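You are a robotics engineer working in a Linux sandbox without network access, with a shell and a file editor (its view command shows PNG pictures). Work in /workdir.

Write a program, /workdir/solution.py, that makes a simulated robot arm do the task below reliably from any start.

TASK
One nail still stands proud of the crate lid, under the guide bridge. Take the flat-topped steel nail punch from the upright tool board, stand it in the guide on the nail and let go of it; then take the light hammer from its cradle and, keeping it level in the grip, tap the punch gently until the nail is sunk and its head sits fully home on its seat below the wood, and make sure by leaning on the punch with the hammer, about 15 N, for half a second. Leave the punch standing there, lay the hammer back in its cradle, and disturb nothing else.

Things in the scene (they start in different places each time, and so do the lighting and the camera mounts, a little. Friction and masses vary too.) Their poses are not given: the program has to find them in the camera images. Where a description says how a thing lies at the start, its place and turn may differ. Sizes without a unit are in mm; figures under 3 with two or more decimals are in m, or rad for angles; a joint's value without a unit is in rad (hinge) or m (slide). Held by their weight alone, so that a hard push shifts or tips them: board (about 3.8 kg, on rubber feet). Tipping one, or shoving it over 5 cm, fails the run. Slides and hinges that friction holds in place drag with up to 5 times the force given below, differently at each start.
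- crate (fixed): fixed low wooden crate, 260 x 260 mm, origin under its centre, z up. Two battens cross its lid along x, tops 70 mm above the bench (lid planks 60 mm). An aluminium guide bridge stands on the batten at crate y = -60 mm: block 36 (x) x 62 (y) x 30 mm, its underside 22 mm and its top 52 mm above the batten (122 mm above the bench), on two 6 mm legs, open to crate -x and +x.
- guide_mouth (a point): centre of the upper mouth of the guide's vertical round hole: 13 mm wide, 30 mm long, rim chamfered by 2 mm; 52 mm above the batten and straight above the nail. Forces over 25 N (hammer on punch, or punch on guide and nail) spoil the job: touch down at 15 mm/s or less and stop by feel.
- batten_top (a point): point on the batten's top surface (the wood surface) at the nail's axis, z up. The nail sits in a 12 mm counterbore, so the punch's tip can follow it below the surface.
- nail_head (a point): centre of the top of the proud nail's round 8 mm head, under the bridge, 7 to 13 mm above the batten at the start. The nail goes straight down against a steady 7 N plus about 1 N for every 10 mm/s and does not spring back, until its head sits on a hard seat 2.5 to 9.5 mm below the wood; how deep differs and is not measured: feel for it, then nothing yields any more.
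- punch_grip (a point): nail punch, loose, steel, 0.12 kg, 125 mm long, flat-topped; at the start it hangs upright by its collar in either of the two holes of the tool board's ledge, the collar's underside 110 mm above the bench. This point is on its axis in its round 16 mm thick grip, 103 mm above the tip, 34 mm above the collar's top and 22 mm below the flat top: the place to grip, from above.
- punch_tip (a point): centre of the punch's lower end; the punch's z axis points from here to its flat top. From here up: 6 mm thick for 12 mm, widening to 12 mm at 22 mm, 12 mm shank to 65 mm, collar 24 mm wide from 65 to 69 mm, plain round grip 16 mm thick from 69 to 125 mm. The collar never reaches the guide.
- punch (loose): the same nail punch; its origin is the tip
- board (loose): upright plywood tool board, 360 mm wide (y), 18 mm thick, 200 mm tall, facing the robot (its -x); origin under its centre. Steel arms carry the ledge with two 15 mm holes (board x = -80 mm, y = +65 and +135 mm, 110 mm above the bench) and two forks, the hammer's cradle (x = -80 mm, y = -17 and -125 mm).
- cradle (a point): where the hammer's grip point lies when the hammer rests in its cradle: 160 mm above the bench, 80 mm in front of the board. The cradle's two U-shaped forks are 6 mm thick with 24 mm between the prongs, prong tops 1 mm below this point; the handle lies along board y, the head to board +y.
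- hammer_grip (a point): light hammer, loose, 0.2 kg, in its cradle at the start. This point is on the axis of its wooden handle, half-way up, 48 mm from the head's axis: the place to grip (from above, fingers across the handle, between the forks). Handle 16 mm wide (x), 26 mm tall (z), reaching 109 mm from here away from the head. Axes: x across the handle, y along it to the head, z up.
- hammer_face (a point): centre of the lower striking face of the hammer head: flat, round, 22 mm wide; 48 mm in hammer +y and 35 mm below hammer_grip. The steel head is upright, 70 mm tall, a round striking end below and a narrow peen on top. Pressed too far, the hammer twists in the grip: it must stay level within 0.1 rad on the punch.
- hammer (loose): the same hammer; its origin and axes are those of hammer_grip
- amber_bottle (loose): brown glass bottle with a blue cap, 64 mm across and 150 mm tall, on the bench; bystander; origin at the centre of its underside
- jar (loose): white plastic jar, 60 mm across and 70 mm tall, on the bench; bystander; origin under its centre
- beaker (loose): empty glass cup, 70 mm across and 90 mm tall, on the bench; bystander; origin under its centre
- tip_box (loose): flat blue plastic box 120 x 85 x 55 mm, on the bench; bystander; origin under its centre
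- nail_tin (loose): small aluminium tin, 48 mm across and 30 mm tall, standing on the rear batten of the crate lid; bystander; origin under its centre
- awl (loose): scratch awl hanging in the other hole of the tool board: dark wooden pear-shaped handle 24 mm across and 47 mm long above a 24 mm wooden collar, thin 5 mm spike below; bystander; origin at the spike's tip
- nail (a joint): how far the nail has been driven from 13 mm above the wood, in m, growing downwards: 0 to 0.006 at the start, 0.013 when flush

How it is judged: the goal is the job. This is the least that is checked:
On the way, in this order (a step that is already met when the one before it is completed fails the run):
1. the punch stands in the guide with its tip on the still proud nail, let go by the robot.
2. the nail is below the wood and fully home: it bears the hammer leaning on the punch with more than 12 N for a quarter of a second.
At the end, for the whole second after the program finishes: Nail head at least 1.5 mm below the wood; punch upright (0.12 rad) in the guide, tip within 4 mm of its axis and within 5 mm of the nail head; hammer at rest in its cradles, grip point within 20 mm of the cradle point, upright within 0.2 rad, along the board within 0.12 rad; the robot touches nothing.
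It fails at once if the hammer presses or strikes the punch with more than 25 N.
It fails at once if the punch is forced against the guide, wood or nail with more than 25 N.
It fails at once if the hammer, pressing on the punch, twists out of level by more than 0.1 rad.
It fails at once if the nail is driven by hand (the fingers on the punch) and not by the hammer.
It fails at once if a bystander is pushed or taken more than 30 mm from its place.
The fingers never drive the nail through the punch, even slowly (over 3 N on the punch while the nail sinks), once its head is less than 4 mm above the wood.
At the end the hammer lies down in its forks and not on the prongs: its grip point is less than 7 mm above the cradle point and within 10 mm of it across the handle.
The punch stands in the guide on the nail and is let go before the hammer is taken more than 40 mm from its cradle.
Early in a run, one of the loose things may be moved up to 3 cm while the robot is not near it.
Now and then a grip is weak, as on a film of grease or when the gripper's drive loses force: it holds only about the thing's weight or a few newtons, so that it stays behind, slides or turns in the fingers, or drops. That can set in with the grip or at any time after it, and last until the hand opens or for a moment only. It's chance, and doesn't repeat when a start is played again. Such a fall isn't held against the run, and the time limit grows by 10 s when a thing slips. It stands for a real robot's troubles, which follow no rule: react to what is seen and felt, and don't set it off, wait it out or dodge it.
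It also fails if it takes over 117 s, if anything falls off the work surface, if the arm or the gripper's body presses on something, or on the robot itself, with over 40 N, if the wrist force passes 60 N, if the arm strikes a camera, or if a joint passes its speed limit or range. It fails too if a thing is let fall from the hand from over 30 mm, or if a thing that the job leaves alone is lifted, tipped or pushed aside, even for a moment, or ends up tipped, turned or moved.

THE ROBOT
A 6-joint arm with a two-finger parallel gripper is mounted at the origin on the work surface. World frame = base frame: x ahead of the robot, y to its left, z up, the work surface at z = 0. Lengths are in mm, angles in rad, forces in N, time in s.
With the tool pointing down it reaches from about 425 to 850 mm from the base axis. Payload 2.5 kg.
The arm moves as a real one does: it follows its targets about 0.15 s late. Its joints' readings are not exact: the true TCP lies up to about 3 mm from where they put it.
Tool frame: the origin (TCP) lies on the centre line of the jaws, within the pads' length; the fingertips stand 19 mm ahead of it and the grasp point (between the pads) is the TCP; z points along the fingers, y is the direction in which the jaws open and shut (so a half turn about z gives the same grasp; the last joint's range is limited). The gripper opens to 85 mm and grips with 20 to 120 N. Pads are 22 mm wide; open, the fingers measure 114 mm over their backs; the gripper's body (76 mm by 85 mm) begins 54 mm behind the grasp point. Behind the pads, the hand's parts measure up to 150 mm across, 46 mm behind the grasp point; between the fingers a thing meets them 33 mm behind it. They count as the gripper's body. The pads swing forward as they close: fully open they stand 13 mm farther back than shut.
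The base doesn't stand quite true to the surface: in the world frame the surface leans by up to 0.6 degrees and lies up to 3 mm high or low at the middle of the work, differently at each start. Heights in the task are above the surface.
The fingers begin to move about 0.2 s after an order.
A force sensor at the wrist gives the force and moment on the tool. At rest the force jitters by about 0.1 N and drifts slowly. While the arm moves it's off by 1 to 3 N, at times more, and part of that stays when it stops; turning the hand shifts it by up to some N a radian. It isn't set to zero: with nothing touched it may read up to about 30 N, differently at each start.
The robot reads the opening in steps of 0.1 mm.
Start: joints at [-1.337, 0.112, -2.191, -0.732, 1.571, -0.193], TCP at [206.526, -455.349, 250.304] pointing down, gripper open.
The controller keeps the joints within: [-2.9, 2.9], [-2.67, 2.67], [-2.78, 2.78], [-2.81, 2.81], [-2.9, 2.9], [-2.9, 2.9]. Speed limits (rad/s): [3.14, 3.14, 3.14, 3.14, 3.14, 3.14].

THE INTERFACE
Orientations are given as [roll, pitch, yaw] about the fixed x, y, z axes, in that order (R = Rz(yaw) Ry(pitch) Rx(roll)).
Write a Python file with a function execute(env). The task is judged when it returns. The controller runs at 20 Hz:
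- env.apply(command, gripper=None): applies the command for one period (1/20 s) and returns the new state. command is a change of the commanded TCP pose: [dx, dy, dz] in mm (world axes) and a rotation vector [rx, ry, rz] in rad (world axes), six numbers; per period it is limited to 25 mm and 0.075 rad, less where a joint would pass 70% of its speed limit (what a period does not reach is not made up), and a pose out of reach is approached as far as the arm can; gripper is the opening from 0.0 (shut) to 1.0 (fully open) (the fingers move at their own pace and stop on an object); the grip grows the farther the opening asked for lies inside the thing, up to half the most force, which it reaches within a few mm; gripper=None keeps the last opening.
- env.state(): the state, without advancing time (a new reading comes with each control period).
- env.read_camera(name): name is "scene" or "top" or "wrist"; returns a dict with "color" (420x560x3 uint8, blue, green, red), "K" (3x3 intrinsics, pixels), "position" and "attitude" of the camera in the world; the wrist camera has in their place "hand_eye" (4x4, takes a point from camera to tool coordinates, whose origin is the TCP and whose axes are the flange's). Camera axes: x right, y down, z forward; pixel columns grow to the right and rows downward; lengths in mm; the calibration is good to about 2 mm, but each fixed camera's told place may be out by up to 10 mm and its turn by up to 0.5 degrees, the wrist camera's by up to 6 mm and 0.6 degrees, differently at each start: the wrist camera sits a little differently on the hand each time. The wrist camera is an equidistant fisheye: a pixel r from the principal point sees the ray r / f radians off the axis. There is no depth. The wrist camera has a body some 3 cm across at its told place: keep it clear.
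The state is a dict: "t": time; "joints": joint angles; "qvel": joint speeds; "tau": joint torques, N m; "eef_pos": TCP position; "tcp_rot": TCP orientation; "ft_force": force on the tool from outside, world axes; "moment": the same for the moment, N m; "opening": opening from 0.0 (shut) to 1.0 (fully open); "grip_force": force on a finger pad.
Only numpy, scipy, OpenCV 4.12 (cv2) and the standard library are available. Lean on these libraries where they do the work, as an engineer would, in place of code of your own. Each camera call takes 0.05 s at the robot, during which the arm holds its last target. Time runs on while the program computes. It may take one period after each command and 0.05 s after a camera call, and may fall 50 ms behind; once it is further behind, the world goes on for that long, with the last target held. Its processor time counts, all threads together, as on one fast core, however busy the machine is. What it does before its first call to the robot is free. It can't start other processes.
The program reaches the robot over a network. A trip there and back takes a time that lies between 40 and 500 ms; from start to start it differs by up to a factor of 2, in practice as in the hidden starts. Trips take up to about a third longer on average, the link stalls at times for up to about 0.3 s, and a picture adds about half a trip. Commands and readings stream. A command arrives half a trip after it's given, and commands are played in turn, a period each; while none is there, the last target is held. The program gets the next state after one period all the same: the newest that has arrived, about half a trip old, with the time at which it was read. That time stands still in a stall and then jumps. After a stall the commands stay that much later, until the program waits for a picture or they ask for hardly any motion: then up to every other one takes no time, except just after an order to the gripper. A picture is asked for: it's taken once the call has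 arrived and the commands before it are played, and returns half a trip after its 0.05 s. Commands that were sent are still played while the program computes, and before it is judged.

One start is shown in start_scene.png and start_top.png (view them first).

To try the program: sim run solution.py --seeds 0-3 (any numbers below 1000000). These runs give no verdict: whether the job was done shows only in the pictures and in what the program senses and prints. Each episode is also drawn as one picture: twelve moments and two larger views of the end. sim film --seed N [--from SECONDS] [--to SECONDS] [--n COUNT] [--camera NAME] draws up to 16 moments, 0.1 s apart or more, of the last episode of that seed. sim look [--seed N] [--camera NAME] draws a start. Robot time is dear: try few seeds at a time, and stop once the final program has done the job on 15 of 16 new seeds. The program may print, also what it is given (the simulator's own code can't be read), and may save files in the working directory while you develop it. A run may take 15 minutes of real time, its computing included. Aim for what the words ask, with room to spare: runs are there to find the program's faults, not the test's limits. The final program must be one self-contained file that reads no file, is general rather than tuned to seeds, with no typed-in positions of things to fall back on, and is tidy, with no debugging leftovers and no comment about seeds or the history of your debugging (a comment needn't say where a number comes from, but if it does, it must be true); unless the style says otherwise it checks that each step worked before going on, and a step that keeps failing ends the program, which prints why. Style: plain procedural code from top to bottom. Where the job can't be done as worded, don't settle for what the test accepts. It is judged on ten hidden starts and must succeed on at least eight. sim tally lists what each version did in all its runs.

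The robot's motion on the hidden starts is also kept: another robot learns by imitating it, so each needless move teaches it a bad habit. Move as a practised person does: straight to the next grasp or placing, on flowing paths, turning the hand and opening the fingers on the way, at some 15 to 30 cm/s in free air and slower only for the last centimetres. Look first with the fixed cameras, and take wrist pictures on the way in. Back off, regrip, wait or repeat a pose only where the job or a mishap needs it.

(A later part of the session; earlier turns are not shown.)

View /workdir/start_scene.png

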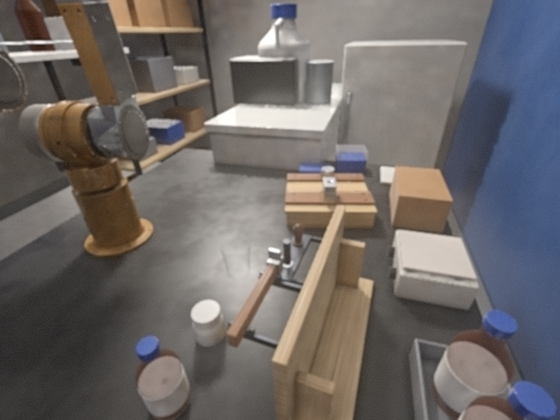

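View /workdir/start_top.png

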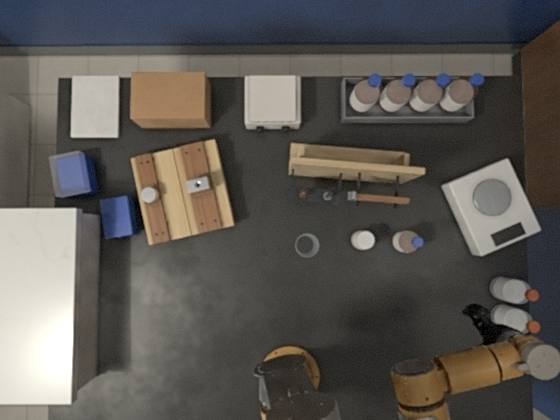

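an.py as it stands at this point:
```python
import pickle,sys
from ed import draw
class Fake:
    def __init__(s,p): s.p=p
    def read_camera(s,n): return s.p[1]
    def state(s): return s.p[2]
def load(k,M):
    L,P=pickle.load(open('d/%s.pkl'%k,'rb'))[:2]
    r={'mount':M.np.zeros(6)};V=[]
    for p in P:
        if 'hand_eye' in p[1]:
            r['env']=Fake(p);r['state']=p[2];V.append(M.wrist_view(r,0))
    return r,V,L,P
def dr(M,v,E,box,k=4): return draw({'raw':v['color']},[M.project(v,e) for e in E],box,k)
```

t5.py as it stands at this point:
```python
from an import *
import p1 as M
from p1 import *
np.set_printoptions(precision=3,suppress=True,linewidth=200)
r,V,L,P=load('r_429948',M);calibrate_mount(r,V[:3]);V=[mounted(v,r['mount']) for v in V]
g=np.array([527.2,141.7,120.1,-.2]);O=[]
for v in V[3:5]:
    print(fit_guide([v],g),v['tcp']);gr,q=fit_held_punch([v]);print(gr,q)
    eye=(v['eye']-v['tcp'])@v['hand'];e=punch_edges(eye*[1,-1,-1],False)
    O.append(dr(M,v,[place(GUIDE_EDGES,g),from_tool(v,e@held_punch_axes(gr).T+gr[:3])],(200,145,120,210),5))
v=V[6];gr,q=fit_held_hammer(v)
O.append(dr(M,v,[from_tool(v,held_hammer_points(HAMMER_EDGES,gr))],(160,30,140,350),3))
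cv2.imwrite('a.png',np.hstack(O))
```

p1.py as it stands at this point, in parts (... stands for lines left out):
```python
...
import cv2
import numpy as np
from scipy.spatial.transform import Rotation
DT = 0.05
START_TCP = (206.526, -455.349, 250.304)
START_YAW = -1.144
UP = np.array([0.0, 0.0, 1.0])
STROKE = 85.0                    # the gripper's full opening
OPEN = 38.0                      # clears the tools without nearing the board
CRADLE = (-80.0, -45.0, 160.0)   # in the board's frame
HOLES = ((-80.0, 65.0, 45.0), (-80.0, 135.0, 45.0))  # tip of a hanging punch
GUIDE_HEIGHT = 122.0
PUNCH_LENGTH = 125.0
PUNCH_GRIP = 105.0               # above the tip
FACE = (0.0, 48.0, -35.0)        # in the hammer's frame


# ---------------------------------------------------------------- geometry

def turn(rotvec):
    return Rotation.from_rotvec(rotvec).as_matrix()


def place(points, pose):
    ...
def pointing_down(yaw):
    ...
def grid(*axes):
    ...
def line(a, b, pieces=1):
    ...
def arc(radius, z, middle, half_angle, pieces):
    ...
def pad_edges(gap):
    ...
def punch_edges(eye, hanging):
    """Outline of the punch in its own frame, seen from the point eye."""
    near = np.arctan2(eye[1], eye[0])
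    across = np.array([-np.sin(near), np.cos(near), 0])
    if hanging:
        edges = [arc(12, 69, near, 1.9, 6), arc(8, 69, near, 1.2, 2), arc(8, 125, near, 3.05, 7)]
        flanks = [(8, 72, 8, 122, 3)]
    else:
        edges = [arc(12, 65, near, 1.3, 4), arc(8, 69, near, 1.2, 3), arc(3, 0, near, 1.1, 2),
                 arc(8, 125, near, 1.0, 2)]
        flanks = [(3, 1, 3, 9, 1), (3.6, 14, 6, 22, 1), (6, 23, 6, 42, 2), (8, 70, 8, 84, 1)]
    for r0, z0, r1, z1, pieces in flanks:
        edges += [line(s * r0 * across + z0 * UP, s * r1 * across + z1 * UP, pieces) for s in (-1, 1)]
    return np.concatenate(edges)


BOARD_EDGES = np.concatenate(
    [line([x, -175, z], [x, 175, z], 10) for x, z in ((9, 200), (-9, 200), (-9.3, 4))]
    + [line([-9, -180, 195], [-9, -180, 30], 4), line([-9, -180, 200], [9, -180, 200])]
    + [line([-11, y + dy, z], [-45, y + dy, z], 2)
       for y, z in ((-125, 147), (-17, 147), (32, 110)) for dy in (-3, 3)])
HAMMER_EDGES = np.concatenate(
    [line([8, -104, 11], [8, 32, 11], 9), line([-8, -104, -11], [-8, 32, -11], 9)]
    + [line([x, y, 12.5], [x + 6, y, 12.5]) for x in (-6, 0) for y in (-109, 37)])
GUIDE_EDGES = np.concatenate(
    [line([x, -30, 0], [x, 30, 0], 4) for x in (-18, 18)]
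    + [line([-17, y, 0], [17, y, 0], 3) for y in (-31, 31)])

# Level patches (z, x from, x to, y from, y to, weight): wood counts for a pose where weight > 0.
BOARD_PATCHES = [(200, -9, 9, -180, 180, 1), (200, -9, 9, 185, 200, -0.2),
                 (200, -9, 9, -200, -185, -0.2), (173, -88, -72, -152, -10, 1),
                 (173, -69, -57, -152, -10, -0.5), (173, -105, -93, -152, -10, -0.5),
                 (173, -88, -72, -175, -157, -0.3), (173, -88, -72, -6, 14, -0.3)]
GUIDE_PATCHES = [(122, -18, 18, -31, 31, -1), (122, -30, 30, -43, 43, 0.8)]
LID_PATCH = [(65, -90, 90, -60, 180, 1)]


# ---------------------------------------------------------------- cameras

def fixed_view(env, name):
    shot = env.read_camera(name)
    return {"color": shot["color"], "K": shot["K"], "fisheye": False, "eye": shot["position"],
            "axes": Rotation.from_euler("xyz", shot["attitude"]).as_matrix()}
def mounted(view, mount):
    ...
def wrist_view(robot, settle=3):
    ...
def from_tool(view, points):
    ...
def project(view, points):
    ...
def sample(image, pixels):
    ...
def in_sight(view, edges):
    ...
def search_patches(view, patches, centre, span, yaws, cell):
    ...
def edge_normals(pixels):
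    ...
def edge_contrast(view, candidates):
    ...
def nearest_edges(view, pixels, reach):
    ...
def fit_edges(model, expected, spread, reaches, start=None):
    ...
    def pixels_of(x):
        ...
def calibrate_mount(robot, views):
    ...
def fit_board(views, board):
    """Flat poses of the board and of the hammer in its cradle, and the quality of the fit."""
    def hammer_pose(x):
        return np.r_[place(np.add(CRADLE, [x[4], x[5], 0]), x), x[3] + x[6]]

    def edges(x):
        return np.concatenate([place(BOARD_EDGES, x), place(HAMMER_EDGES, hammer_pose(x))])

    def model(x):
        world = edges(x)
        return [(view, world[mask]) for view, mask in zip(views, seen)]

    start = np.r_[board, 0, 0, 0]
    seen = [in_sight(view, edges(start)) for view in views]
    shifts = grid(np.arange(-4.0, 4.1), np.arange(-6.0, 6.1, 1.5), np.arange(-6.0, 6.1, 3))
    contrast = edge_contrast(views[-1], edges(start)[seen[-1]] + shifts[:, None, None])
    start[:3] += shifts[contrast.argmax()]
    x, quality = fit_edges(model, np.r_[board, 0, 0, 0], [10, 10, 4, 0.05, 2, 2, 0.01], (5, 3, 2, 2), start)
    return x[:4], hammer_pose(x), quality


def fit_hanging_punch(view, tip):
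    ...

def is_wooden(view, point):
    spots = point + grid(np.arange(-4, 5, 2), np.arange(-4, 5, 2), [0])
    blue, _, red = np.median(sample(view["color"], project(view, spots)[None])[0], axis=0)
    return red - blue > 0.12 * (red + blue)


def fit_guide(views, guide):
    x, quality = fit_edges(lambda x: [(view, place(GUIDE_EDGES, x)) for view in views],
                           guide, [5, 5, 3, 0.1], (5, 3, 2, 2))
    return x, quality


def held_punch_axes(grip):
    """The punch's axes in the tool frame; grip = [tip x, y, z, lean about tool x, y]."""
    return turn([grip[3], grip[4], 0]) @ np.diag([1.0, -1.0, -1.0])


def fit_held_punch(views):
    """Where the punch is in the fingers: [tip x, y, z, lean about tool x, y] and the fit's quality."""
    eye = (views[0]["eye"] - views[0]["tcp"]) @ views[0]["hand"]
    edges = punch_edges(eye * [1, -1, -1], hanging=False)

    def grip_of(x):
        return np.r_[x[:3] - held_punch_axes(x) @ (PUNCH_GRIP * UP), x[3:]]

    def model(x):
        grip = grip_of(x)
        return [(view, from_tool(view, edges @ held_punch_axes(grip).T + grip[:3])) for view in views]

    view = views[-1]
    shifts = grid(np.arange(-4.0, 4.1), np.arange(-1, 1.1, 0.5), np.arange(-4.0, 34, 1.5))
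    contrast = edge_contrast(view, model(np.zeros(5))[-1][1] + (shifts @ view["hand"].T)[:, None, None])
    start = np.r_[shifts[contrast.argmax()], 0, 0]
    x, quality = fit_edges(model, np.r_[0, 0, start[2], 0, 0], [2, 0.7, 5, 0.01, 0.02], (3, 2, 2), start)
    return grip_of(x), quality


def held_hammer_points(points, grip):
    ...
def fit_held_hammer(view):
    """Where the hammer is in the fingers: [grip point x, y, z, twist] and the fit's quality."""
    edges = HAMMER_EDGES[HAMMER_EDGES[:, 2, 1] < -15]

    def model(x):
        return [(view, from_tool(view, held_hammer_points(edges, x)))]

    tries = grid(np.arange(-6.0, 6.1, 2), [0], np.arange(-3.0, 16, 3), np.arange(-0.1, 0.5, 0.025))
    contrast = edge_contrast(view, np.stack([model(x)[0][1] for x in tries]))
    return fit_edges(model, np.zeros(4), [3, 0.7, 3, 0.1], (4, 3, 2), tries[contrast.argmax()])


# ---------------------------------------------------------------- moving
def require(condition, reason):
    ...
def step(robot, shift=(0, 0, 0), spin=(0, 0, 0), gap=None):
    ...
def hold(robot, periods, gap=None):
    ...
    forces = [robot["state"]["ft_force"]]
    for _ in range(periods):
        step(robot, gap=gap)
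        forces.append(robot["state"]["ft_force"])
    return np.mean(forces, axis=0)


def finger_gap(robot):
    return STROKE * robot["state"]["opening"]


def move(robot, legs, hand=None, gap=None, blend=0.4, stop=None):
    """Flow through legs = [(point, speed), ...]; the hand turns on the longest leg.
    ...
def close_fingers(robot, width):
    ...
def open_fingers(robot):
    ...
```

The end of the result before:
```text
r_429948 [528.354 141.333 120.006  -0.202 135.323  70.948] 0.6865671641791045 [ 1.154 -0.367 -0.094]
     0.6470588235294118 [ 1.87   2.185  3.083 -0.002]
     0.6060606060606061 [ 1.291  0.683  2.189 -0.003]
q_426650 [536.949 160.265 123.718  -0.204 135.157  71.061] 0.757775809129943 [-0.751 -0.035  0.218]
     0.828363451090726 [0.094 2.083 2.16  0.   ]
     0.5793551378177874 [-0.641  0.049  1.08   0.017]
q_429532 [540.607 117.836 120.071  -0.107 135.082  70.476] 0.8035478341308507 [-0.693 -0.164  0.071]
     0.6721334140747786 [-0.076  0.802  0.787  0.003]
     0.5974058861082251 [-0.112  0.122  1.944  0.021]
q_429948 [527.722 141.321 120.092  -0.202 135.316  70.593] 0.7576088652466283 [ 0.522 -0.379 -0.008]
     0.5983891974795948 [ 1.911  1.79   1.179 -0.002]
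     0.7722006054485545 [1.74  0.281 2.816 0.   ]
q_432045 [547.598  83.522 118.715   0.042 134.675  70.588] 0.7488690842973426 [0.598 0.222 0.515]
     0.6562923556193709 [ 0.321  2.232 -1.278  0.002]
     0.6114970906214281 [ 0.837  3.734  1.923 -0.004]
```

```bash
cd /workdir; python3 - <<'E'
s=open('p1.py').read()
def rep(a,b):
    global s
    assert s.count(a)==1,a
    s=s.replace(a,b)
def between(a,b,new):
    global s
    i=s.index(a);j=s.index(b,i);s=s[:i]+new+s[j:]
rep("""                 arc(8, 125, near, 1.0, 2)]""","""                 arc(8, 125, near, 2.6, 6)]""")
rep("[line([8, -104, 11], [8, 32, 11], 9), line([-8, -104, -11], [-8, 32, -11], 9)]","[line([8, -104, 9.6], [8, 32, 9.6], 9), line([-8, -104, -9.2], [-8, 32, -9.2], 9)]")
between("GUIDE_EDGES =","\n# Level",'''GUIDE_EDGES = np.concatenate(  # the block's top and the crate's lid, from the guide's mouth
    [line([x, -30, 0], [x, 30, 0], 4) for x in (-18, 18)]
    + [line([-17, y, 0], [17, y, 0], 3) for y in (-31, 31)]
    + [line([-125, -70.7, -62], [125, -70.7, -62], 8)]
    + [line([x, y0, z], [x, y1, z], n) for x in (-135, 135)
       for y0, y1, z, n in ((-66, -42, -62, 1), (-28, 28, -52, 3), (45, 110, -62, 3))])
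''')
between("def fit_guide","def held_punch_axes",'''def fit_guide(views, guide):
    """Flat pose of the guide's mouth, and the quality of the fit."""
    seen = [GUIDE_EDGES[in_sight(view, place(GUIDE_EDGES, guide))] for view in views]
    return fit_edges(lambda x: [(view, place(edges, x)) for view, edges in zip(views, seen)],
                     guide, [5, 5, 4, 0.1], (8, 5, 3, 2))


def fit_resting_hammer(view, cradle):
    """Flat pose of the hammer in or on the forks, and the quality of the fit."""
    edges = HAMMER_EDGES[in_sight(view, place(HAMMER_EDGES, cradle))]
    shifts = grid(np.arange(-10.0, 10.1), np.arange(-24.0, 24.1), [0, 12]) @ turn(cradle[3] * UP).T
    contrast = edge_contrast(view, place(edges, cradle) + shifts[:, None, None]) - 0.003 * shifts[:, 2]
    start = cradle + np.r_[shifts[contrast.argmax()], 0]
    return fit_edges(lambda x: [(view, place(edges, x))], start, [4, 4, 0.7, 0.03], (4, 3, 2))


''')
between("    tries = grid(np.arange(-6.0, 6.1, 2), [0]","\n\n# ------",'''    spread = [3, 0.7, 3, 0.1]
    grip, quality = fit_edges(model, np.zeros(4), spread, (6, 4, 3, 2))
    if quality > 0.75:
        return grip, quality
    shifts = grid(np.arange(-12.0, 12.1, 3), [0], np.arange(-6.0, 25, 2))
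    twists = np.arange(-0.3, 1.0, 0.025)
    contrast = np.array([edge_contrast(view, model([0, 0, 0, twist])[0][1]
                                       + (shifts @ view["hand"].T)[:, None, None]) for twist in twists])
    i, j = np.unravel_index(contrast.argmax(), contrast.shape)
    return fit_edges(model, np.r_[shifts[j], twists[i]], spread, (5, 3, 2))
''')
rep("FACE = (0.0, 48.0, -35.0)        # in the hammer's frame\n","""FACE = (0.0, 48.0, -35.0)        # in the hammer's frame
TAP = 4.5                        # advance of one tap
STIFFNESS = 4.0                  # N/mm, arm and grip together behind the hammer's face
""")
open('p1.py','w').write(s)
E
cat > p2.py <<'E'

def is_empty(robot):
    return finger_gap(robot) < 8


def lower_by_feel(robot, zero, floor, speed, limit, give_way=False):
    """Go down to the height floor; returns True, with the push taken off, if the force passes limit.

    With give_way the hand yields sideways, so that a hole can centre what it holds.
    """
    while robot["pos"][2] > floor + 1e-6 and not is_empty(robot):
        force = robot["state"]["ft_force"] - zero
        if force[2] > limit + 0.3 * np.hypot(force[0], force[1]):
            step(robot, max(0, robot["state"]["eef_pos"][2] - robot["pos"][2]) * UP)
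            return True
        excess = force[:2] - np.clip(force[:2], -0.6, 0.6)
        aside = np.clip(0.04 * excess, -0.15, 0.15) * give_way
        step(robot, np.r_[aside, -min(speed * DT, robot["pos"][2] - floor)])
    return False


# ---------------------------------------------------------------- the punch

def find_board(view, board):
    """The board's flat pose from a wrist view, allowing for it having been moved."""
    yaws = board[3] + np.arange(-0.15, 0.16, 0.025)
    board, _ = search_patches(view, BOARD_PATCHES, board, 50, yaws, 2.5)
    board, quality = fit_board([view], board)
    require(quality > 0.45, "the wrist camera does not find the tool board")
    return board


def take_punch(robot, view, tip):
    """Grip the punch that hangs near tip; False if it is not there or not caught."""
    tip, quality = fit_hanging_punch(view, tip)
    print('  hanging', tip, quality)  #D
    if quality < 0.45 or is_wooden(view, tip + 105 * UP):
        return False
    move(robot, [(tip + 148 * UP, 120), (tip + PUNCH_GRIP * UP, 80)], blend=0.3)
    hold(robot, 2)
    return close_fingers(robot, 15)


def stand_punch(robot, job):
    """Carry the gripped punch to the guide and lower it onto the nail; False if that went wrong."""
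    start, guide = robot["pos"], job["guide"]
    over = guide[:3] + (PUNCH_GRIP + 45) * UP
    legs = [(start + 60 * UP, 120), (start + 165 * UP, 220), (over + 30 * UP, 250), (over, 150)]
    if not move(robot, legs, stop=lambda: is_empty(robot)):
        return False

    views = [wrist_view(robot)]
    yaws = guide[3] + np.arange(-0.4, 0.41, 0.04)
    rough, _ = search_patches(views[0], GUIDE_PATCHES + LID_PATCH + LID_RIM, guide, 30, yaws, 2)
    guide = rough + np.r_[GUIDE_HEIGHT * UP, 0]
    for _ in range(4):
        guide, quality = fit_guide(views, guide)
        require(quality > 0.4, "the wrist camera does not find the guide")
        job["guide"] = guide
        grip, quality_held = fit_held_punch(views[-1])
        print('  guide', guide, quality, 'grip', grip, quality_held)  #D
        if is_empty(robot):
            return False
        require(quality_held > 0.4, "the wrist camera does not find the punch in the fingers")
        upright = pointing_down(job["board"][3]) @ turn([0, -grip[4] * (abs(grip[4]) > 0.03), 0])
        mouth = guide[:3] - upright @ grip[:3]
        if len(views) > 1 and np.hypot(*(mouth - robot["pos"])[:2]) < 2.5:
            break
        move(robot, [(mouth + 12 * UP, 80)], upright, blend=0.3)
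        views.append(wrist_view(robot))
    else:
        raise RuntimeError("the punch does not line up with the guide")

    zero = hold(robot, 2)
    move(robot, [(mouth + 3 * UP, 25)], blend=0.15)
    blocked = (lower_by_feel(robot, zero, mouth[2] - 18, 15, 3, give_way=True)
               or lower_by_feel(robot, zero, mouth[2] - 36.5, 9, 3, give_way=True))
    landed = blocked or lower_by_feel(robot, zero, mouth[2] - 49, 2, 1.3, give_way=True)
    tcp = robot["state"]["eef_pos"]
    depth = mouth[2] - tcp[2]
    print('  landed', landed, blocked, depth, robot['pos'] - mouth, robot['state']['t'])  #D
    require(depth > 33 or not landed, "the punch jams in the guide")
    if not landed:
        return False
    job["proud"] = np.clip(52 - depth, 7, 13)
    job["punch_top"] = tcp + robot["hand"] @ grip[:3] + PUNCH_LENGTH * UP
    hold(robot, 2)
    return True


def punch_stands(robot, job):
    """After a slip at the guide: look whether the punch came to stand in it."""
    tip = job["guide"][:3] - 42 * UP
    move(robot, [(np.r_[robot["pos"][:2], tip[2] + 175], 120), (tip + 175 * UP, 120)])
    tip, quality = fit_hanging_punch(wrist_view(robot), tip)
    print('  stands', tip, quality)  #D
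    job["proud"] = 7.0
    job["punch_top"] = np.r_[job["guide"][:2], tip[2] + PUNCH_LENGTH]
    return quality > 0.5


def set_punch(robot, job, views):
    """Take the punch from the board and leave it standing in the guide."""
    hole = HOLES[int(is_wooden(views[-1], place(HOLES[0], job["board"]) + 105 * UP))]
    for attempt in range(4):
        over = place(hole, job["board"]) + 175 * UP
        move(robot, [(over, 200)], pointing_down(job["board"][3]))
        view = wrist_view(robot)
        if attempt == 0:
            views = calibrate_mount(robot, views + [view])
            view = views[-1]
            job["board"], quality = fit_board(views[1:], job["board"])
            print('  board', job['board'], quality, robot['mount'])  #D
        stood = take_punch(robot, view, place(hole, job["board"])) and stand_punch(robot, job)
        open_fingers(robot)
        at_guide = np.hypot(*(robot["pos"] - job["guide"][:3])[:2]) < 25
        if stood or (at_guide and punch_stands(robot, job)):
            return
        print("The punch slipped or was missed; trying again.")
        if robot["pos"][2] < over[2]:
            move(robot, [(np.r_[robot["pos"][:2], over[2]], 150)])
    raise RuntimeError("the punch could not be brought to the guide")


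# ---------------------------------------------------------------- the hammer

def look_at_cradle(robot, job, legs):
    """Come to stand over the cradle by way of legs; returns the flat pose of the hammer there."""
    board = job["board"]
    move(robot, legs + [(place(CRADLE, board) + 85 * UP, 250)], pointing_down(board[3]))
    view = wrist_view(robot)
    board = job["board"] = find_board(view, board)
    job["cradle"] = np.r_[place(CRADLE, board), board[3]]
    hammer, quality = fit_resting_hammer(view, job["cradle"])
    print('  hammer', hammer, hammer - job['cradle'], quality, board)  #D
    require(quality > 0.5, "the hammer is not on its cradle")
    return hammer


def take_hammer(robot, hammer):
    move(robot, [(hammer[:3] + 45 * UP, 150), (hammer[:3], 80)], pointing_down(hammer[3]), blend=0.3)
    hold(robot, 2)
    return close_fingers(robot, 15)


def striking_hand(job):
    """Hand orientation over the punch, turned as little as keeps the handle clear of the board."""
    board = job["board"]
    slab = place(np.linspace([0, -180, 0], [0, 180, 0], 37), board)[:, :2]
    for yaw in board[3] + np.array([0, -0.2, 0.2, -0.4, 0.4, -0.6, 0.6, -0.8, 0.8]):
        handle = place(np.linspace([0, -160, 0], [0, 0, 0], 17), np.r_[job["punch_top"], yaw])[:, :2]
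        if np.linalg.norm(slab[:, None] - handle, axis=-1).min() > 35:
            return pointing_down(yaw)
    raise RuntimeError("there is no room for the hammer's handle beside the board")


def lean(robot, job, zero):
    """Lean on the punch for over half a second; True if nothing yields."""
    wanted = np.clip(job["drag"] + 3, 15, 20)
    hold(robot, 6)
    start, steady = robot["state"]["eef_pos"][2], []
    for _ in range(100):
        force, height = robot["state"]["ft_force"][2] - zero[2], robot["state"]["eef_pos"][2]
        if force < 4 or start - height > 2:
            return False
        steady = steady + [height] if -1 < force - wanted < 3 else []
        if len(steady) > 12 and steady[-13] - height < 0.15:
            print('  lean', force, wanted, robot['state']['t'])  #D
            return True
        step(robot, np.clip(0.35 * (force - wanted), -2, 6) * DT * UP)
    return False


def tap_home(robot, job, zero, touch):
    """Tap until the nail is seated, then lean on it.  False if the hammer gives way in the grip.

    touch is the TCP height at which the face meets the punch.  Taps that cannot yet reach the seat
    are quicker and measure the nail's drag; the others stop when the force rises above that drag.
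    """
    def force():
        return robot["state"]["ft_force"][2] - zero[2]

    level = reached = touch
    free_run = max(job["proud"] + 0.5, 9.1) - job["sunk"]
    sunk_before = job["sunk"]
    for _ in range(12):
        bottom = reached - TAP
        may_seat = touch - bottom > free_run and job["drag"] > 0
        speed = np.clip((21 - job["drag"]) / (0.8 * STIFFNESS), 1.5, 4) if may_seat else 8
        limit = min(job["drag"] + 2, 20) if may_seat else 20
        forces, waited = [0.0], 0
        while robot["pos"][2] > bottom + 1e-6 and force() < limit:
            height, read_at = robot["pos"][2], robot["state"]["t"]
            if force() > 4:
                level = min(level, robot["state"]["eef_pos"][2])
                job["sunk"] = sunk_before + max(0, touch - level - 1)
            if force() < 4 and height < level - 4:
                waited += 1
                if waited > 20 or is_empty(robot):
                    return False
                step(robot)
            else:
                step(robot, -min(DT * (12 if height > reached + 1 else speed), height - bottom) * UP)
            for _ in range(10):
                if robot["state"]["t"] > read_at:
                    break
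                step(robot)
            forces.append(force())
        if force() >= limit and lean(robot, job, zero):
            return True
        reached = robot["pos"][2]
        for rise in [0, 0, 0, 0, 0.5, 1, 1.5, 2, 1.5, 1, 0.5, 0, 0]:
            step(robot, rise * UP)
            forces.append(force())
        loaded = [f for f in forces if f > 4]
        print('  tap', may_seat, touch - reached, touch - level, max(forces), job['drag'], robot['state']['t'])  #D
        if not may_seat and loaded:
            job["drag"] = max(job["drag"], np.percentile(loaded, 80))
        reached += max(0, max(forces) - max(job["drag"], 7)) / STIFFNESS
        require(job["sunk"] < 27, "the nail finds no seat")
    raise RuntimeError("the nail does not go home")


def sink_nail(robot, job):
    """Carry the gripped hammer to the punch and drive the nail; False if the hammer slips."""
    start, hand = robot["pos"], striking_hand(job)
    top = job["punch_top"] - job["sunk"] * UP
    over = job["punch_top"] + 35 * UP - hand @ held_hammer_points(FACE, np.zeros(4))
    legs = [(start + 25 * UP, 80), (np.r_[start[:2], over[2]], 200), (over, 250)]
    if not move(robot, legs, hand, stop=lambda: is_empty(robot)):
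        return False
    grip, quality = fit_held_hammer(wrist_view(robot))
    print('  hgrip', grip, quality)  #D
    home = False
    if quality > 0.5 and abs(grip[3]) < 0.05 and abs(grip[2]) < 8:
        zero = hold(robot, 3)
        touch = top - hand @ held_hammer_points(FACE, grip)
        move(robot, [(touch + 5 * UP, 70)], blend=0.3)
        home = tap_home(robot, job, zero, touch[2])
    return home


def lay_hammer(robot, job):
    """Bring the hammer over the cradle, level it if it has turned, and lower it into the forks."""
    cradle = job["cradle"]
    clear = max(job["punch_top"][2] + 65, robot["pos"][2])
    legs = [(np.r_[robot["pos"][:2], clear], 120), (np.r_[cradle[:2], clear], 250), (cradle[:3] + 65 * UP, 150)]
    if not move(robot, legs, pointing_down(cradle[3]), stop=lambda: is_empty(robot)):
        return
    grip, quality = fit_held_hammer(wrist_view(robot))
    print('  hgrip', grip, quality)  #D
    require(quality > 0.4, "the wrist camera does not find the hammer in the fingers")
    hand = pointing_down(cradle[3]) @ turn([0, -grip[3], 0])
    rest = cradle[:3] - hand @ grip[:3]
    move(robot, [(rest + 20 * UP, 120), (rest + 3 * UP, 40)], hand, blend=0.3)
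    zero = hold(robot, 6)
    landed = lower_by_feel(robot, zero, rest[2] - 5, 3, 1.0)
    print('  laid', landed, robot['pos'] - rest)  #D
    hold(robot, 2)


def hammer_nail(robot, job):
    """Take the hammer, sink the nail and leave the hammer in its cradle; regrip after a slip."""
    job.update(sunk=0.0, drag=0.0)
    home = False
    legs = [(np.r_[robot["pos"][:2], job["punch_top"][2] + 50], 150)]
    for _ in range(5):
        hammer = look_at_cradle(robot, job, legs)
        offset = (hammer - job["cradle"])[:3] @ turn(hammer[3] * UP)
        if home and (np.abs(offset) < [6, 14, 5]).all():
            return
        if take_hammer(robot, hammer):
            home = home or sink_nail(robot, job)
            if not is_empty(robot):
                lay_hammer(robot, job)
        if not home:
            print("The hammer slipped or was missed; gripping it anew.")
        open_fingers(robot)
        legs = [(robot["pos"] + 40 * UP, 120)]
    raise RuntimeError("the hammer keeps slipping")


# ---------------------------------------------------------------- the job

def execute(env):
    np.set_printoptions(precision=3, suppress=True, linewidth=200, legacy='1.25')  #D
    robot = {"env": env, "state": env.state(), "mount": np.zeros(6),
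             "pos": np.array(START_TCP), "hand": pointing_down(START_YAW + np.pi / 2)}
    try:
        top = fixed_view(env, "top")
        views = [wrist_view(robot, settle=0)]
        board, score = search_patches(top, BOARD_PATCHES, (600, 0), 350, np.arange(-0.5, 0.51, 0.05), 5)
        require(score > 0.9, "the top camera does not find the tool board")
        guide, score = search_patches(top, GUIDE_PATCHES + LID_PATCH, (550, 0), 400,
                                      np.arange(-0.7, 0.71, 0.1), 5)
        require(score > 0.8, "the top camera does not find the guide")
        guide[2] = GUIDE_HEIGHT

        move(robot, [(place([-80, 0, 300], board), 280)], pointing_down(board[3]), OPEN, blend=0.6)
        views = calibrate_mount(robot, views + [wrist_view(robot)])
        job = {"board": find_board(views[-1], board), "guide": guide}

        set_punch(robot, job, views)
        hammer_nail(robot, job)
        print("The nail is home and the hammer is back in its cradle.")
    except RuntimeError as reason:
        print("Stopped:", reason)
E
python3 - <<'E'
s=open('p1.py').read()
def rep(a,b):
    global s
    assert s.count(a)==1,a
    s=s.replace(a,b)
rep("LID_PATCH = [(65, -90, 90, -60, 180, 1)]\n","LID_PATCH = [(65, -90, 90, -60, 180, 1)]\nLID_RIM = [(60, -130, 130, -70, -58, 0.5), (60, -130, 130, -86, -72, -0.5)]\n")
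rep('"""Flat poses of the board and of the hammer in its cradle, and the quality of the fit."""','"""Flat pose of the board, fitted together with the hammer in its cradle, and the fit\'s quality."""')
rep("return x[:4], hammer_pose(x), quality","return x[:4], quality")
rep("def fit_held_punch(views):","def fit_held_punch(view):")
rep('''(views[0]["eye"] - views[0]["tcp"]) @ views[0]["hand"]''','''(view["eye"] - view["tcp"]) @ view["hand"]''')
rep(''' + grip[:3])) for view in views]

    view = views[-1]
''',''' + grip[:3]))]

''')
open('p1.py','w').write(s)
E
cat p1.py p2.py wrap.py > dev.py; sim run dev.py --seeds 3-5
```

```text
seed 3: ran (16.9 s, 0.52 s of it while the program computed)
  peaks (forces smoothed over 0.04 s; joint_speed as a share of its limit): {'wrist_N': 8.73, 'joint_speed': 0.28}
  printed:
      board [ 625.821 -235.496   -8.775   -0.028] 0.7367260085569846 [-1.529 -0.983  6.393 -0.003  0.001  0.004]
      hanging [548.048 -94.128  36.391] 0.8021632262638637
      guide [549.602  84.003 119.251   0.045] 0.7878787878787878 grip [ -0.705  -0.884 107.827  -0.006   0.014] 0.84
      guide [549.607  83.906 119.225   0.045] 0.7942629402334039 grip [  0.7    -0.769 104.44   -0.004   0.011] 0.8
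      landed True True 26.909555310156946 [ -0.76    0.307 -26.655] 15.3083
    Stopped: the punch jams in the guide
    LOG 432045
seed 4: ran (16.34 s, 0.5 s of it while the program computed)
  peaks (forces smoothed over 0.04 s; joint_speed as a share of its limit): {'wrist_N': 6.85, 'joint_speed': 0.23}
  printed:
      board [ 621.142 -254.351    3.539    0.125] 0.8397438632345747 [-1.847 -0.326 -1.274 -0.001  0.002  0.007]
      hanging [ 535.755 -199.546   48.283] 0.621916074128378
      guide [537.744 159.563 123.949  -0.206] 0.8377939914212083 grip [ -2.106  -0.716 116.691   0.      0.006] 0.6739646911621093
      guide [537.752 159.515 124.104  -0.207] 0.8431775705380873 grip [ -2.154  -0.783 116.386   0.002   0.005] 0.6951223933696746
      landed True True 28.16089857436151 [  0.034   0.83  -27.3  ] 14.8333
    Stopped: the punch jams in the guide
    LOG 426650
seed 5: ran (15.73 s, 0.53 s of it while the program computed)
  peaks (forces smoothed over 0.04 s; joint_speed as a share of its limit): {'wrist_N': 6.3, 'joint_speed': 0.26}
  printed:
      board [ 614.02  -177.206   -7.077    0.043] 0.9095569246037062 [-5.254 -1.96   0.998  0.002  0.002 -0.001]
      hanging [ 530.793 -113.796   36.927] 0.7619047619047619
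      guide [541.841 117.496 120.165  -0.107] 0.8181818181818182 grip [ -1.816  -0.871 107.679   0.001   0.005] 0.76
      guide [541.872 117.539 120.097  -0.107] 0.859375 grip [ -1.145  -0.525 107.662  -0.004   0.013] 0.7803348398208618
      landed True True 29.764708002697034 [ -0.373   0.812 -28.849] 14.2667
    Stopped: the punch jams in the guide
    LOG 429532
seed 3 drawn, picture: /workdir/pics/film_10_3.png
seed 4 drawn, picture: /workdir/pics/film_10_4.png
seed 5 drawn, picture: /workdir/pics/film_10_5.png
3 run
```

```bash
cd /workdir; cat > t5.py <<'E'
from an import *
import p1 as M
from p1 import *
np.set_printoptions(precision=2,suppress=True,linewidth=200)
O=[]
for k in ('r_432045','r_426650','r_429532'):
    r,V,L,P=load(k,M);calibrate_mount(r,V[:3]);V=[mounted(v,r['mount']) for v in V]
    v=V[4];gr,q=fit_held_punch(v)
    eye=(v['eye']-v['tcp'])@v['hand'];e=punch_edges(eye*[1,-1,-1],False)
    O.append(dr(M,v,[from_tool(v,e@held_punch_axes(gr).T+gr[:3])],(195,165,110,200),5))
    z=L[-70][1]
    for c,s,g in L[-24::2]: print(s['t'],c,s['eef_pos']-c,s['ft_force']-z['ft_force'],s['moment']-z['moment'])
    print()
    i=[n for n,l in enumerate(L) if l[2]==0][0]
    for c,s,g in L[i-2:i+30:3]: print('   ',s['t'],c,s['ft_force']-L[i][1]['ft_force'],round(s['opening']*85,1))
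cv2.imwrite('a.png',np.hstack(O))
E
python3 t5.py
```

View /workdir/a.png

```text
14.1667 [548.85  84.63 202.96] [ 0.03 -0.03  4.51] [-0.13  0.18  0.34] [-0.   -0.01  0.01]
14.2583 [548.85  84.63 202.06] [-0.   -0.06  4.03] [-0.11  0.17  0.11] [-0.01 -0.    0.01]
14.3583 [548.85  84.63 201.16] [-0.01 -0.03  3.85] [0.03 0.06 0.23] [0. 0. 0.]
14.4667 [548.85  84.63 200.26] [ 0.05 -0.05  3.84] [0.11 0.14 0.34] [ 0.   -0.01 -0.  ]
14.55 [548.85  84.63 199.36] [ 0.04 -0.04  3.98] [-0.04  0.06  0.25] [-0.  0.  0.]
14.6583 [548.85  84.63 198.46] [ 0.01 -0.01  3.87] [-0.33  0.08  0.3 ] [ 0.04  0.06 -0.  ]
14.7667 [548.85  84.63 197.56] [-0.05  0.1   3.75] [-0.99  0.71  0.71] [0.14 0.19 0.  ]
14.8583 [548.82  84.63 196.66] [-0.07  0.2   3.81] [-1.41  0.63  1.2 ] [ 0.24  0.34 -0.  ]
14.9667 [548.75  84.65 195.76] [-0.06  0.31  3.67] [-2.28  1.61  1.69] [ 0.35  0.56 -0.  ]
15.0333 [548.6   84.72 194.86] [0.05 0.31 3.95] [-2.92  1.55  1.84] [ 0.42  0.72 -0.01]
15.1583 [548.39  84.81 193.96] [0.15 0.35 3.64] [-4.07  2.09  3.47] [ 0.53  1.11 -0.01]
15.2583 [548.1   84.93 193.06] [0.59 0.26 3.95] [-6.77  2.2   6.51] [ 0.56  1.74 -0.03]

    6.5333 [548.05 -94.13 141.39] [-0.97 -0.67 -0.57] 38.0
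    6.675 [548.05 -94.13 141.39] [-0.4  -0.05 -0.65] 38.0
    6.8083 [548.05 -94.13 141.39] [-0.18 -0.68 -1.03] 38.0
    6.9917 [548.05 -94.13 141.39] [-0.13 -0.81 -0.66] 38.0
    7.1417 [548.05 -94.13 141.39] [-0.4  -0.74 -0.72] 29.7
    7.2833 [548.05 -94.13 141.39] [-0.1  -1.   -0.31] 14.5
    7.4333 [548.05 -94.13 141.39] [-1.19 -0.49  1.92] 14.5
    7.575 [548.05 -94.13 143.96] [-1.36 -0.57  2.58] 14.5
    7.7333 [548.05 -94.13 156.55] [-1.5  -0.6   3.29] 14.5
    7.875 [548.05 -94.13 174.39] [-1.24 -0.65  3.57] 14.5
    8.0333 [548.05 -94.13 193.04] [ 3.26 -2.32 -5.46] 14.5
13.6833 [537.25 157.28 219.34] [-0.03 -0.01  3.16] [-0.4  -0.02 -0.27] [ 0.01  0.01 -0.01]
13.775 [537.25 157.28 218.44] [0.01 0.   3.19] [-0.29 -0.38 -0.39] [ 0.01  0.01 -0.  ]
13.8833 [537.25 157.28 217.54] [0.07 0.09 3.21] [-0.02 -0.16 -0.22] [ 0.07 -0.01 -0.01]
13.9833 [537.25 157.28 216.64] [0.09 0.15 3.25] [-0.05  0.25  0.32] [ 0.15 -0.02 -0.01]
14.0833 [537.25 157.28 215.74] [0.11 0.21 3.3 ] [0.41 0.8  0.08] [ 0.23 -0.04 -0.01]
14.1833 [537.26 157.33 214.84] [0.1  0.27 3.3 ] [0.1  0.66 0.49] [ 0.33 -0.04 -0.  ]
14.2833 [537.26 157.37 213.94] [0.11 0.34 3.34] [0.05 1.03 0.37] [ 0.44 -0.05 -0.01]
14.3833 [537.26 157.44 213.04] [0.12 0.37 3.37] [0.16 1.52 0.89] [ 0.55 -0.07 -0.  ]
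14.4833 [537.26 157.54 212.14] [0.14 0.39 3.41] [0.41 1.77 1.36] [ 0.66 -0.1  -0.01]
14.575 [537.27 157.67 211.24] [0.15 0.35 3.51] [0.41 2.45 1.48] [ 0.79 -0.13  0.  ]
14.6833 [537.27 157.86 210.34] [0.2  0.23 3.51] [0.43 3.28 1.63] [ 0.98 -0.16 -0.01]
14.7833 [537.28 158.11 209.44] [ 0.32 -0.01  3.75] [-0.79  3.23  4.25] [ 1.05  0.19 -0.01]

    5.8667 [ 535.76 -199.55  153.28] [-0.53  0.01  0.31] 38.0
    6.0167 [ 535.76 -199.55  153.28] [-0.13  0.3   0.58] 38.0
    6.1667 [ 535.76 -199.55  153.28] [-0.24  0.52  0.19] 38.0
    6.3167 [ 535.76 -199.55  153.28] [-0.23  0.38  0.63] 38.0
    6.4667 [ 535.76 -199.55  153.28] [-1.18 -0.94  0.29] 17.3
    6.6167 [ 535.76 -199.55  153.28] [-1.32  0.74  2.89] 14.5
    6.7583 [ 535.76 -199.55  154.15] [-1.91  0.97  3.95] 14.5
    6.9083 [ 535.76 -199.55  163.15] [-2.31  1.15  4.88] 14.5
    7.0583 [ 535.76 -199.55  180.28] [-2.07  0.96  5.02] 14.5
    7.2167 [ 535.76 -199.55  198.4 ] [ 0.85 -1.5  -2.65] 14.5
    7.3667 [ 535.76 -199.55  220.46] [-0.04 -0.15 -0.79] 14.5
13.1167 [541.4  116.37 205.71] [ 0.04 -0.04  2.76] [ 0.09  0.07 -0.19] [-0.02  0.   -0.01]
13.2167 [541.4  116.37 204.81] [ 0.05 -0.05  2.79] [-0.1  -0.2  -0.23] [-0.01  0.   -0.01]
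13.3167 [541.4  116.37 203.91] [ 0.02 -0.04  2.76] [ 0.14  0.02 -0.11] [-0.01 -0.   -0.01]
13.4167 [541.4  116.37 203.01] [0.03 0.06 2.78] [-0.06  0.07  0.32] [ 0.06  0.04 -0.01]
13.5167 [541.4  116.37 202.11] [0.02 0.15 2.79] [-0.27  0.43  0.56] [ 0.17  0.09 -0.01]
13.6167 [541.39 116.38 201.21] [0.03 0.27 2.8 ] [-0.54  1.19  0.54] [ 0.29  0.13 -0.01]
13.7167 [541.39 116.42 200.31] [0.02 0.36 2.82] [-0.53  1.32  0.79] [ 0.41  0.19 -0.02]
13.8083 [541.38 116.48 199.41] [0.01 0.41 2.91] [-0.69  1.75  1.21] [ 0.53  0.25 -0.02]
13.9167 [541.35 116.59 198.51] [0.02 0.45 2.81] [-1.08  2.51  1.79] [ 0.68  0.33 -0.02]
14.0083 [541.29 116.75 197.61] [0.05 0.41 2.88] [-1.5   3.02  2.35] [ 0.81  0.43 -0.02]
14.1167 [541.19 116.94 196.71] [0.11 0.41 2.78] [-2.2   3.65  2.83] [ 0.94  0.56 -0.01]
14.2167 [541.02 117.18 195.81] [0.42 0.25 3.1 ] [-3.99  3.79  5.79] [ 0.99  1.01 -0.03]

    5.725 [ 530.79 -113.8   141.93] [ 0.61  1.44 -0.49] 38.0
    5.875 [ 530.79 -113.8   141.93] [-0.23  0.06 -0.88] 38.0
    6.025 [ 530.79 -113.8   141.93] [ 0.05  0.51 -0.84] 38.0
    6.175 [ 530.79 -113.8   141.93] [ 0.25  0.45 -0.88] 34.4
    6.3167 [ 530.79 -113.8   141.93] [-1.69  1.21  1.39] 14.5
    6.475 [ 530.79 -113.8   141.93] [-2.11  1.04  2.72] 14.5
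    6.625 [ 530.79 -113.8   144.5 ] [-2.87  1.3   3.92] 14.5
    6.775 [ 530.79 -113.8   157.08] [-3.3   1.35  4.42] 14.5
    6.9167 [ 530.79 -113.8   174.93] [ 0.04  0.4  -3.2 ] 14.5
    7.075 [ 530.79 -113.8   193.57] [-0.3   0.3  -2.33] 14.5
    7.225 [ 530.79 -113.8   218.32] [-0.08  0.13 -2.05] 14.5
```

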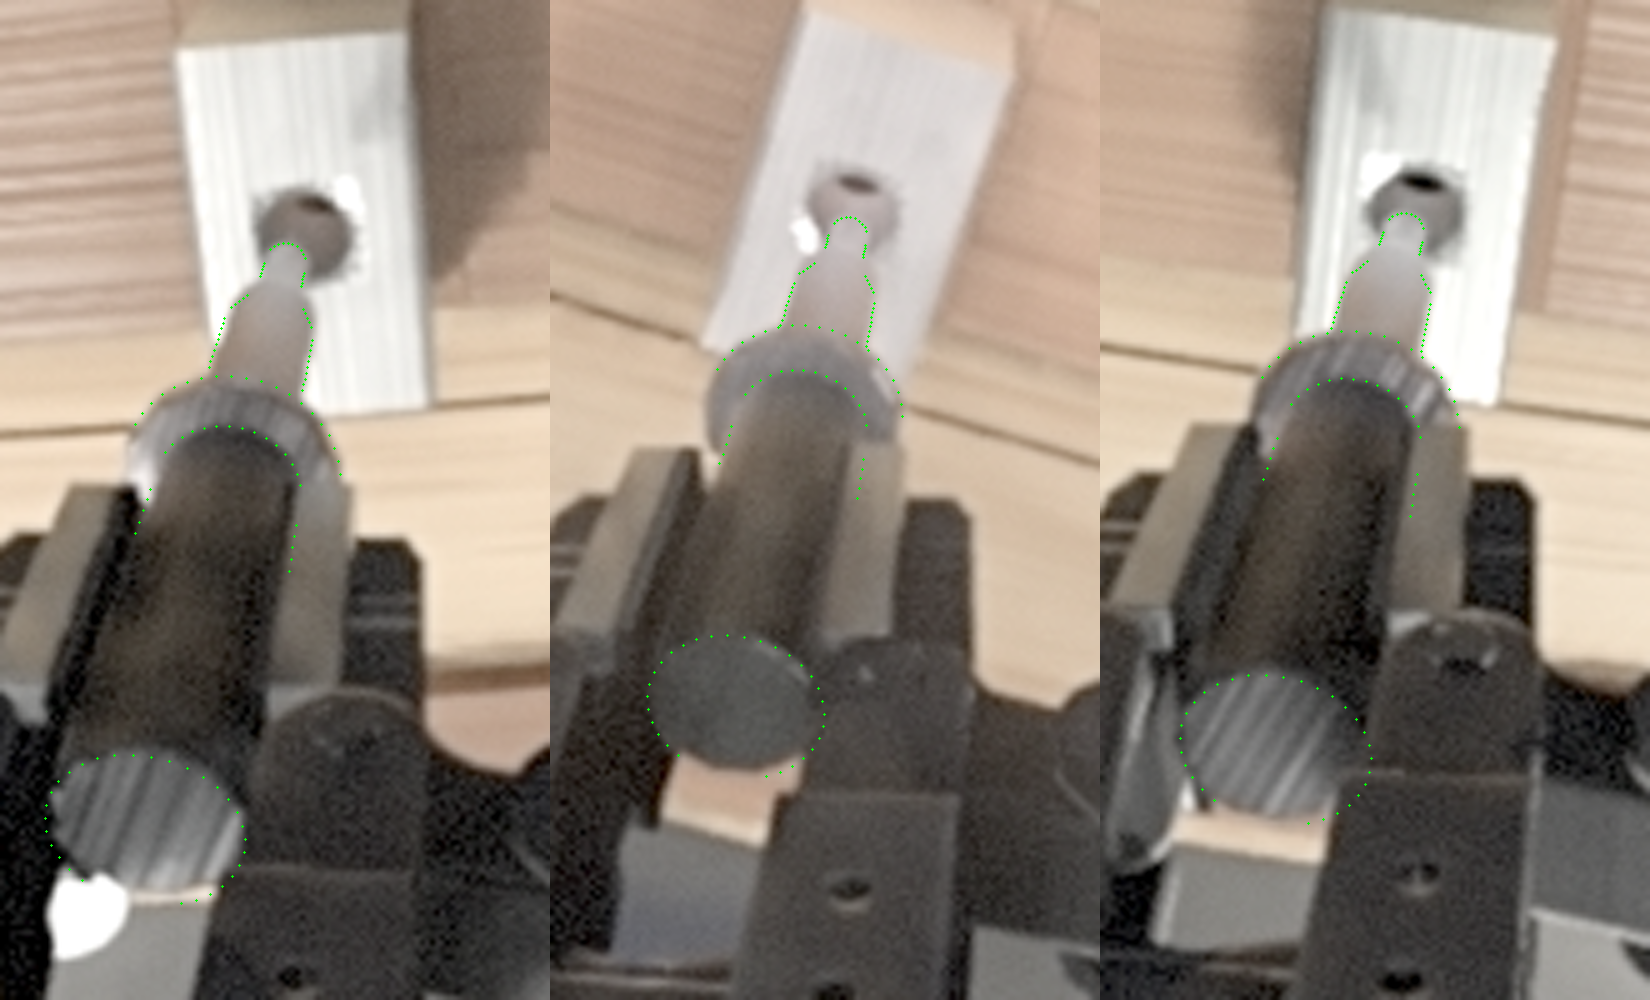

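```bash
cd /workdir; python3 - <<'E'
s=open('p2.py').read()
def rep(a,b):
    global s
    assert s.count(a)==1,a
    s=s.replace(a,b)
def between(a,b,new):
    global s
    i=s.index(a);j=s.index(b,i);s=s[:i]+new+s[j:]
between("def lower_by_feel","\n\n# -----",'''def take_push_off(robot):
    """Draw the target back to where the hand was last read."""
    step(robot, max(0, robot["state"]["eef_pos"][2] - robot["pos"][2]) * UP)
''')
rep("def stand_punch(",'''def feed_punch(robot, mouth):
    """Lower the punch through the guide, yielding sideways; True once its tip is felt on the nail.

    mouth is the TCP height at which the tip enters the guide.  The side load is taken from the
    wrist moment, which is much quieter than the force.
    """
    zero = hold(robot, 0)
    for _ in range(500):
        load = wrench(robot) - zero
        side = np.array([-load[4], load[3]]) / WRIST_TO_GUIDE
        sideways = np.linalg.norm(side)
        depth = mouth - robot["pos"][2]
        if is_empty(robot) or depth > 51:
            return False
        near_nail = mouth - robot["state"]["eef_pos"][2] > 35.5
        if near_nail and load[2] > 1.2 + 0.5 * sideways:
            take_push_off(robot)
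            return True
        speed = np.interp(depth, [0, 3, 13, 17, 35, 36.5], [25, 15, 15, 8, 8, 2])
        speed *= np.clip(1.15 - sideways / 1.5, 0.1, 1)
        if load[2] > 3:
            speed = -3
        step(robot, DT * np.r_[np.clip(1.2 * side, -2.5, 2.5), -speed])
    raise RuntimeError("the punch jams in the guide")


def stand_punch(''')
between("    zero = hold(robot, 2)\n    move(robot, [(mouth + 3","    if not landed",'''    move(robot, [(np.r_[mouth[:2], robot["pos"][2]], 20)], blend=0.05)
    landed = feed_punch(robot, mouth[2])
    tcp = robot["state"]["eef_pos"]
    depth = mouth[2] - tcp[2]
    print('  landed', landed, depth, robot['pos'] - mouth, robot['state']['t'])  #D
''')
rep('''    move(robot, [(np.r_[mouth[:2], robot["pos"][2]], 20)], blend=0.05)
    landed = feed_punch(robot, mouth[2])''','''    zero = hold(robot, 2)
    move(robot, [(mouth + 5 * UP, 30)], blend=0.1)
    landed = feed_punch(robot, mouth[2], zero)''')
rep("def feed_punch(robot, mouth):","def feed_punch(robot, mouth, zero):")
rep("    zero = hold(robot, 0)\n","")
rep("blend=0.3)\n    hold(robot, 2)\n    return close_fingers(robot, 15)\n\n\ndef feed","blend=0.3)\n    return close_fingers(robot, 15)\n\n\ndef feed")
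rep("blend=0.3)\n    hold(robot, 2)\n    return close_fingers(robot, 15)\n\n\ndef strik","blend=0.3)\n    return close_fingers(robot, 15)\n\n\ndef strik")
between("    landed = lower_by_feel(robot, zero, rest","    hold(robot, 2)\n\n\ndef hammer_nail",'''    while robot["pos"][2] > rest[2] - 5 and wrench(robot)[2] - zero[2] < 1:
        step(robot, -3 * DT * UP)
    take_push_off(robot)
    print('  laid', robot['pos'] - rest)  #D
''')
rep("    hold(robot, 2)\n\n\ndef hammer_nail","\n\ndef hammer_nail")
rep("+ PUNCH_LENGTH * UP\n    hold(robot, 2)\n","+ PUNCH_LENGTH * UP\n")
open('p2.py','w').write(s)
s=open('p1.py').read()
between("def hold(","def finger_gap",'''def wrench(robot):
    return np.r_[robot["state"]["ft_force"], robot["state"]["moment"]]


def hold(robot, periods):
    """Stay put; returns the mean of the last few readings of force and moment."""
    readings = [wrench(robot)]
    for _ in range(periods):
        step(robot)
        readings.append(wrench(robot))
    return np.mean(readings[-4:], axis=0)


''')
rep("TAP = 4.5 ","WRIST_TO_GUIDE = 0.26            # m, lever of a side load on the punch about the force sensor\nTAP = 4.5 ")
rep('''        step(robot)
        gaps.append''','''        step(robot, 0.3 * UP * (len(gaps) in (4, 5)))  # closing pads press down; ease that off the board
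        gaps.append''')
rep("[2, 0.7, 5, 0.01, 0.02]","[1.5, 0.7, 5, 0.006, 0.01]")
open('p1.py','w').write(s)
E
cat p1.py p2.py wrap.py > dev.py; sim run dev.py --seeds 3-5
```

```text
seed 3: ran (51.47 s, 0.72 s of it while the program computed)
  peaks (forces smoothed over 0.04 s; joint_speed as a share of its limit): {'wrist_N': 15.6, 'joint_speed': 0.28}
  printed:
      board [ 626.058 -234.872   -8.751   -0.029] 0.7531004004381798 [-1.523 -0.999  6.36  -0.002  0.001  0.003]
      hanging [548.1   -94.14   36.404] 0.7948698713665917
      guide [549.556  83.94  119.117   0.045] 0.7878787878787878 grip [ -0.52   -0.729 107.072  -0.006   0.011] 0.88
      guide [549.624  83.863 119.235   0.045] 0.7940237964644576 grip [  0.891  -0.823 103.59   -0.001   0.008] 0.76
      landed True 47.40976513708972 [ -1.361   1.105 -47.399] 23.6667
      hammer [ 543.017 -274.032  153.956   -0.031] [-0.807  2.564  0.534  0.006] 0.8636363636363636 [ 625.431 -234.579   -6.578   -0.037]
      hgrip [ 1.212 -0.123  1.053  0.005] 0.9006486662796566
      tap False 4.5 0.0 11.725312574524988 0.0 34.8417
      tap False 8.916185544737317 2.4460128233679086 13.003267282940607 11.390054753474256 36.85
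      tap True 13.30021568654476 9.149209071700568 12.397230245756464 12.539387850170414 40.1
      lean 17.38683729168857 15.539387850170414 43.3417
      hgrip [-0.765  0.244 -2.223 -0.014] 0.9584481716156006
      laid [ 0.    -0.     3.714]
      hammer [ 545.046 -277.546  154.419   -0.045] [ 2.467 -1.527  0.169 -0.006] 0.7727272727272727 [ 624.295 -234.215   -5.75    -0.04 ]
    The nail is home and the hammer is back in its cradle.
    LOG 432045
seed 4: ran (49.65 s, 0.76 s of it while the program computed)
  peaks (forces smoothed over 0.04 s; joint_speed as a share of its limit): {'wrist_N': 14.86, 'joint_speed': 0.23}
  printed:
      board [ 621.125 -254.148    2.659    0.126] 0.8079097702585417 [-1.818 -0.316 -1.154 -0.001  0.001  0.008]
      hanging [ 534.557 -199.175   47.291] 0.5244518802279517
      guide [537.749 159.761 123.875  -0.206] 0.8181818181818182 grip [ -2.     -0.594 109.353  -0.002  -0.002] 0.6583887004852295
      guide [537.753 159.598 123.924  -0.207] 0.782915920477647 grip [ -2.412  -0.752 109.73   -0.002  -0.003] 0.5499608194828034
      landed True 46.28884087173313 [  0.642   3.297 -46.268] 22.2333
      hammer [ 548.412 -307.05   162.412    0.125] [ 0.12   2.333  1.69  -0.005] 0.9979373541745272 [ 621.748 -254.345    0.722    0.131]
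      hgrip [ 0.097 -0.027  2.521  0.006] 0.8432245871850422
      tap False 4.5 0.0 12.586662575447724 0.0 33.7
      tap False 8.89338610605833 2.30167277444815 11.963668517940926 12.160206999681042 35.65
      tap True 13.39338610605833 9.019124837125133 11.82570485033156 12.160206999681042 39.0
      lean 15.981224122370007 15.160206999681042 41.5417
      hgrip [-0.409  0.394 -0.609 -0.015] 0.9473963337285178
      laid [0.    0.    3.315]
      hammer [ 548.917 -309.192  162.029    0.127] [ 2.054 -0.119  0.455 -0.001] 1.0 [ 620.475 -254.243    1.574    0.128]
    The nail is home and the hammer is back in its cradle.
    LOG 426650
seed 5: ran (59.34 s, 0.86 s of it while the program computed)
  peaks (forces smoothed over 0.04 s; joint_speed as a share of its limit): {'wrist_N': 15.15, 'joint_speed': 0.26}
  printed:
      board [ 613.948 -177.215   -7.547    0.045] 0.9025859960982966 [-5.279 -1.944  0.948  0.002  0.003 -0.   ]
      hanging [ 530.222 -113.805   36.48 ] 0.7142857142857143
      guide [541.848 117.443 120.158  -0.107] 0.8181818181818182 grip [ -0.731  -0.491 103.957   0.003   0.   ] 0.7484264183044433
      guide [541.921 117.529 119.996  -0.107] 0.84375 grip [ -0.715  -0.442 105.542  -0.001   0.009] 0.7789774465560914
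      landed True 45.53040943014085 [ -1.025   2.122 -45.529] 20.9083
      hammer [ 534.479 -222.931  153.625    0.047] [-1.151  3.195  0.445  0.001] 0.9832172637636011 [ 613.478 -177.498   -6.82     0.046]
      hgrip [ 1.425 -0.229 -0.548 -0.053] 0.7635215861456734
      hgrip [-0.06   0.305 -2.538  0.011] 0.806262229170118
      laid [ 0.    -0.     4.063]
    The hammer slipped or was missed; gripping it anew.
      hammer [ 536.362 -225.376  153.891    0.04 ] [ 2.471 -0.404 -0.077 -0.003] 0.9984183040532199 [ 611.846 -176.515   -6.031    0.044]
      hgrip [ 1.215 -0.365  0.067 -0.049] 0.7572875661509377
      tap False 4.5 0.0 12.721112881693953 0.0 41.975
      tap False 8.934040573395635 3.1597337216604444 11.649041481022365 12.45727517527645 43.9333
      tap True 13.434040573395635 9.511599610302738 11.275668722261342 12.45727517527645 47.1833
      lean 16.741024670252646 15.45727517527645 50.1833
      hgrip [ 1.74  -0.096  0.34  -0.   ] 0.8160727769136429
      laid [0.    0.    0.248]
      hammer [ 533.959 -223.753  153.404    0.038] [ 0.852  1.464 -0.06  -0.005] 0.9740818603472277 [ 611.072 -176.778   -6.536    0.044]
    The nail is home and the hammer is back in its cradle.
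    LOG 429532
seed 3 drawn, picture: /workdir/pics/film_13_3.png
seed 4 drawn, picture: /workdir/pics/film_13_4.png
seed 5 drawn, picture: /workdir/pics/film_13_5.png
3 run
```

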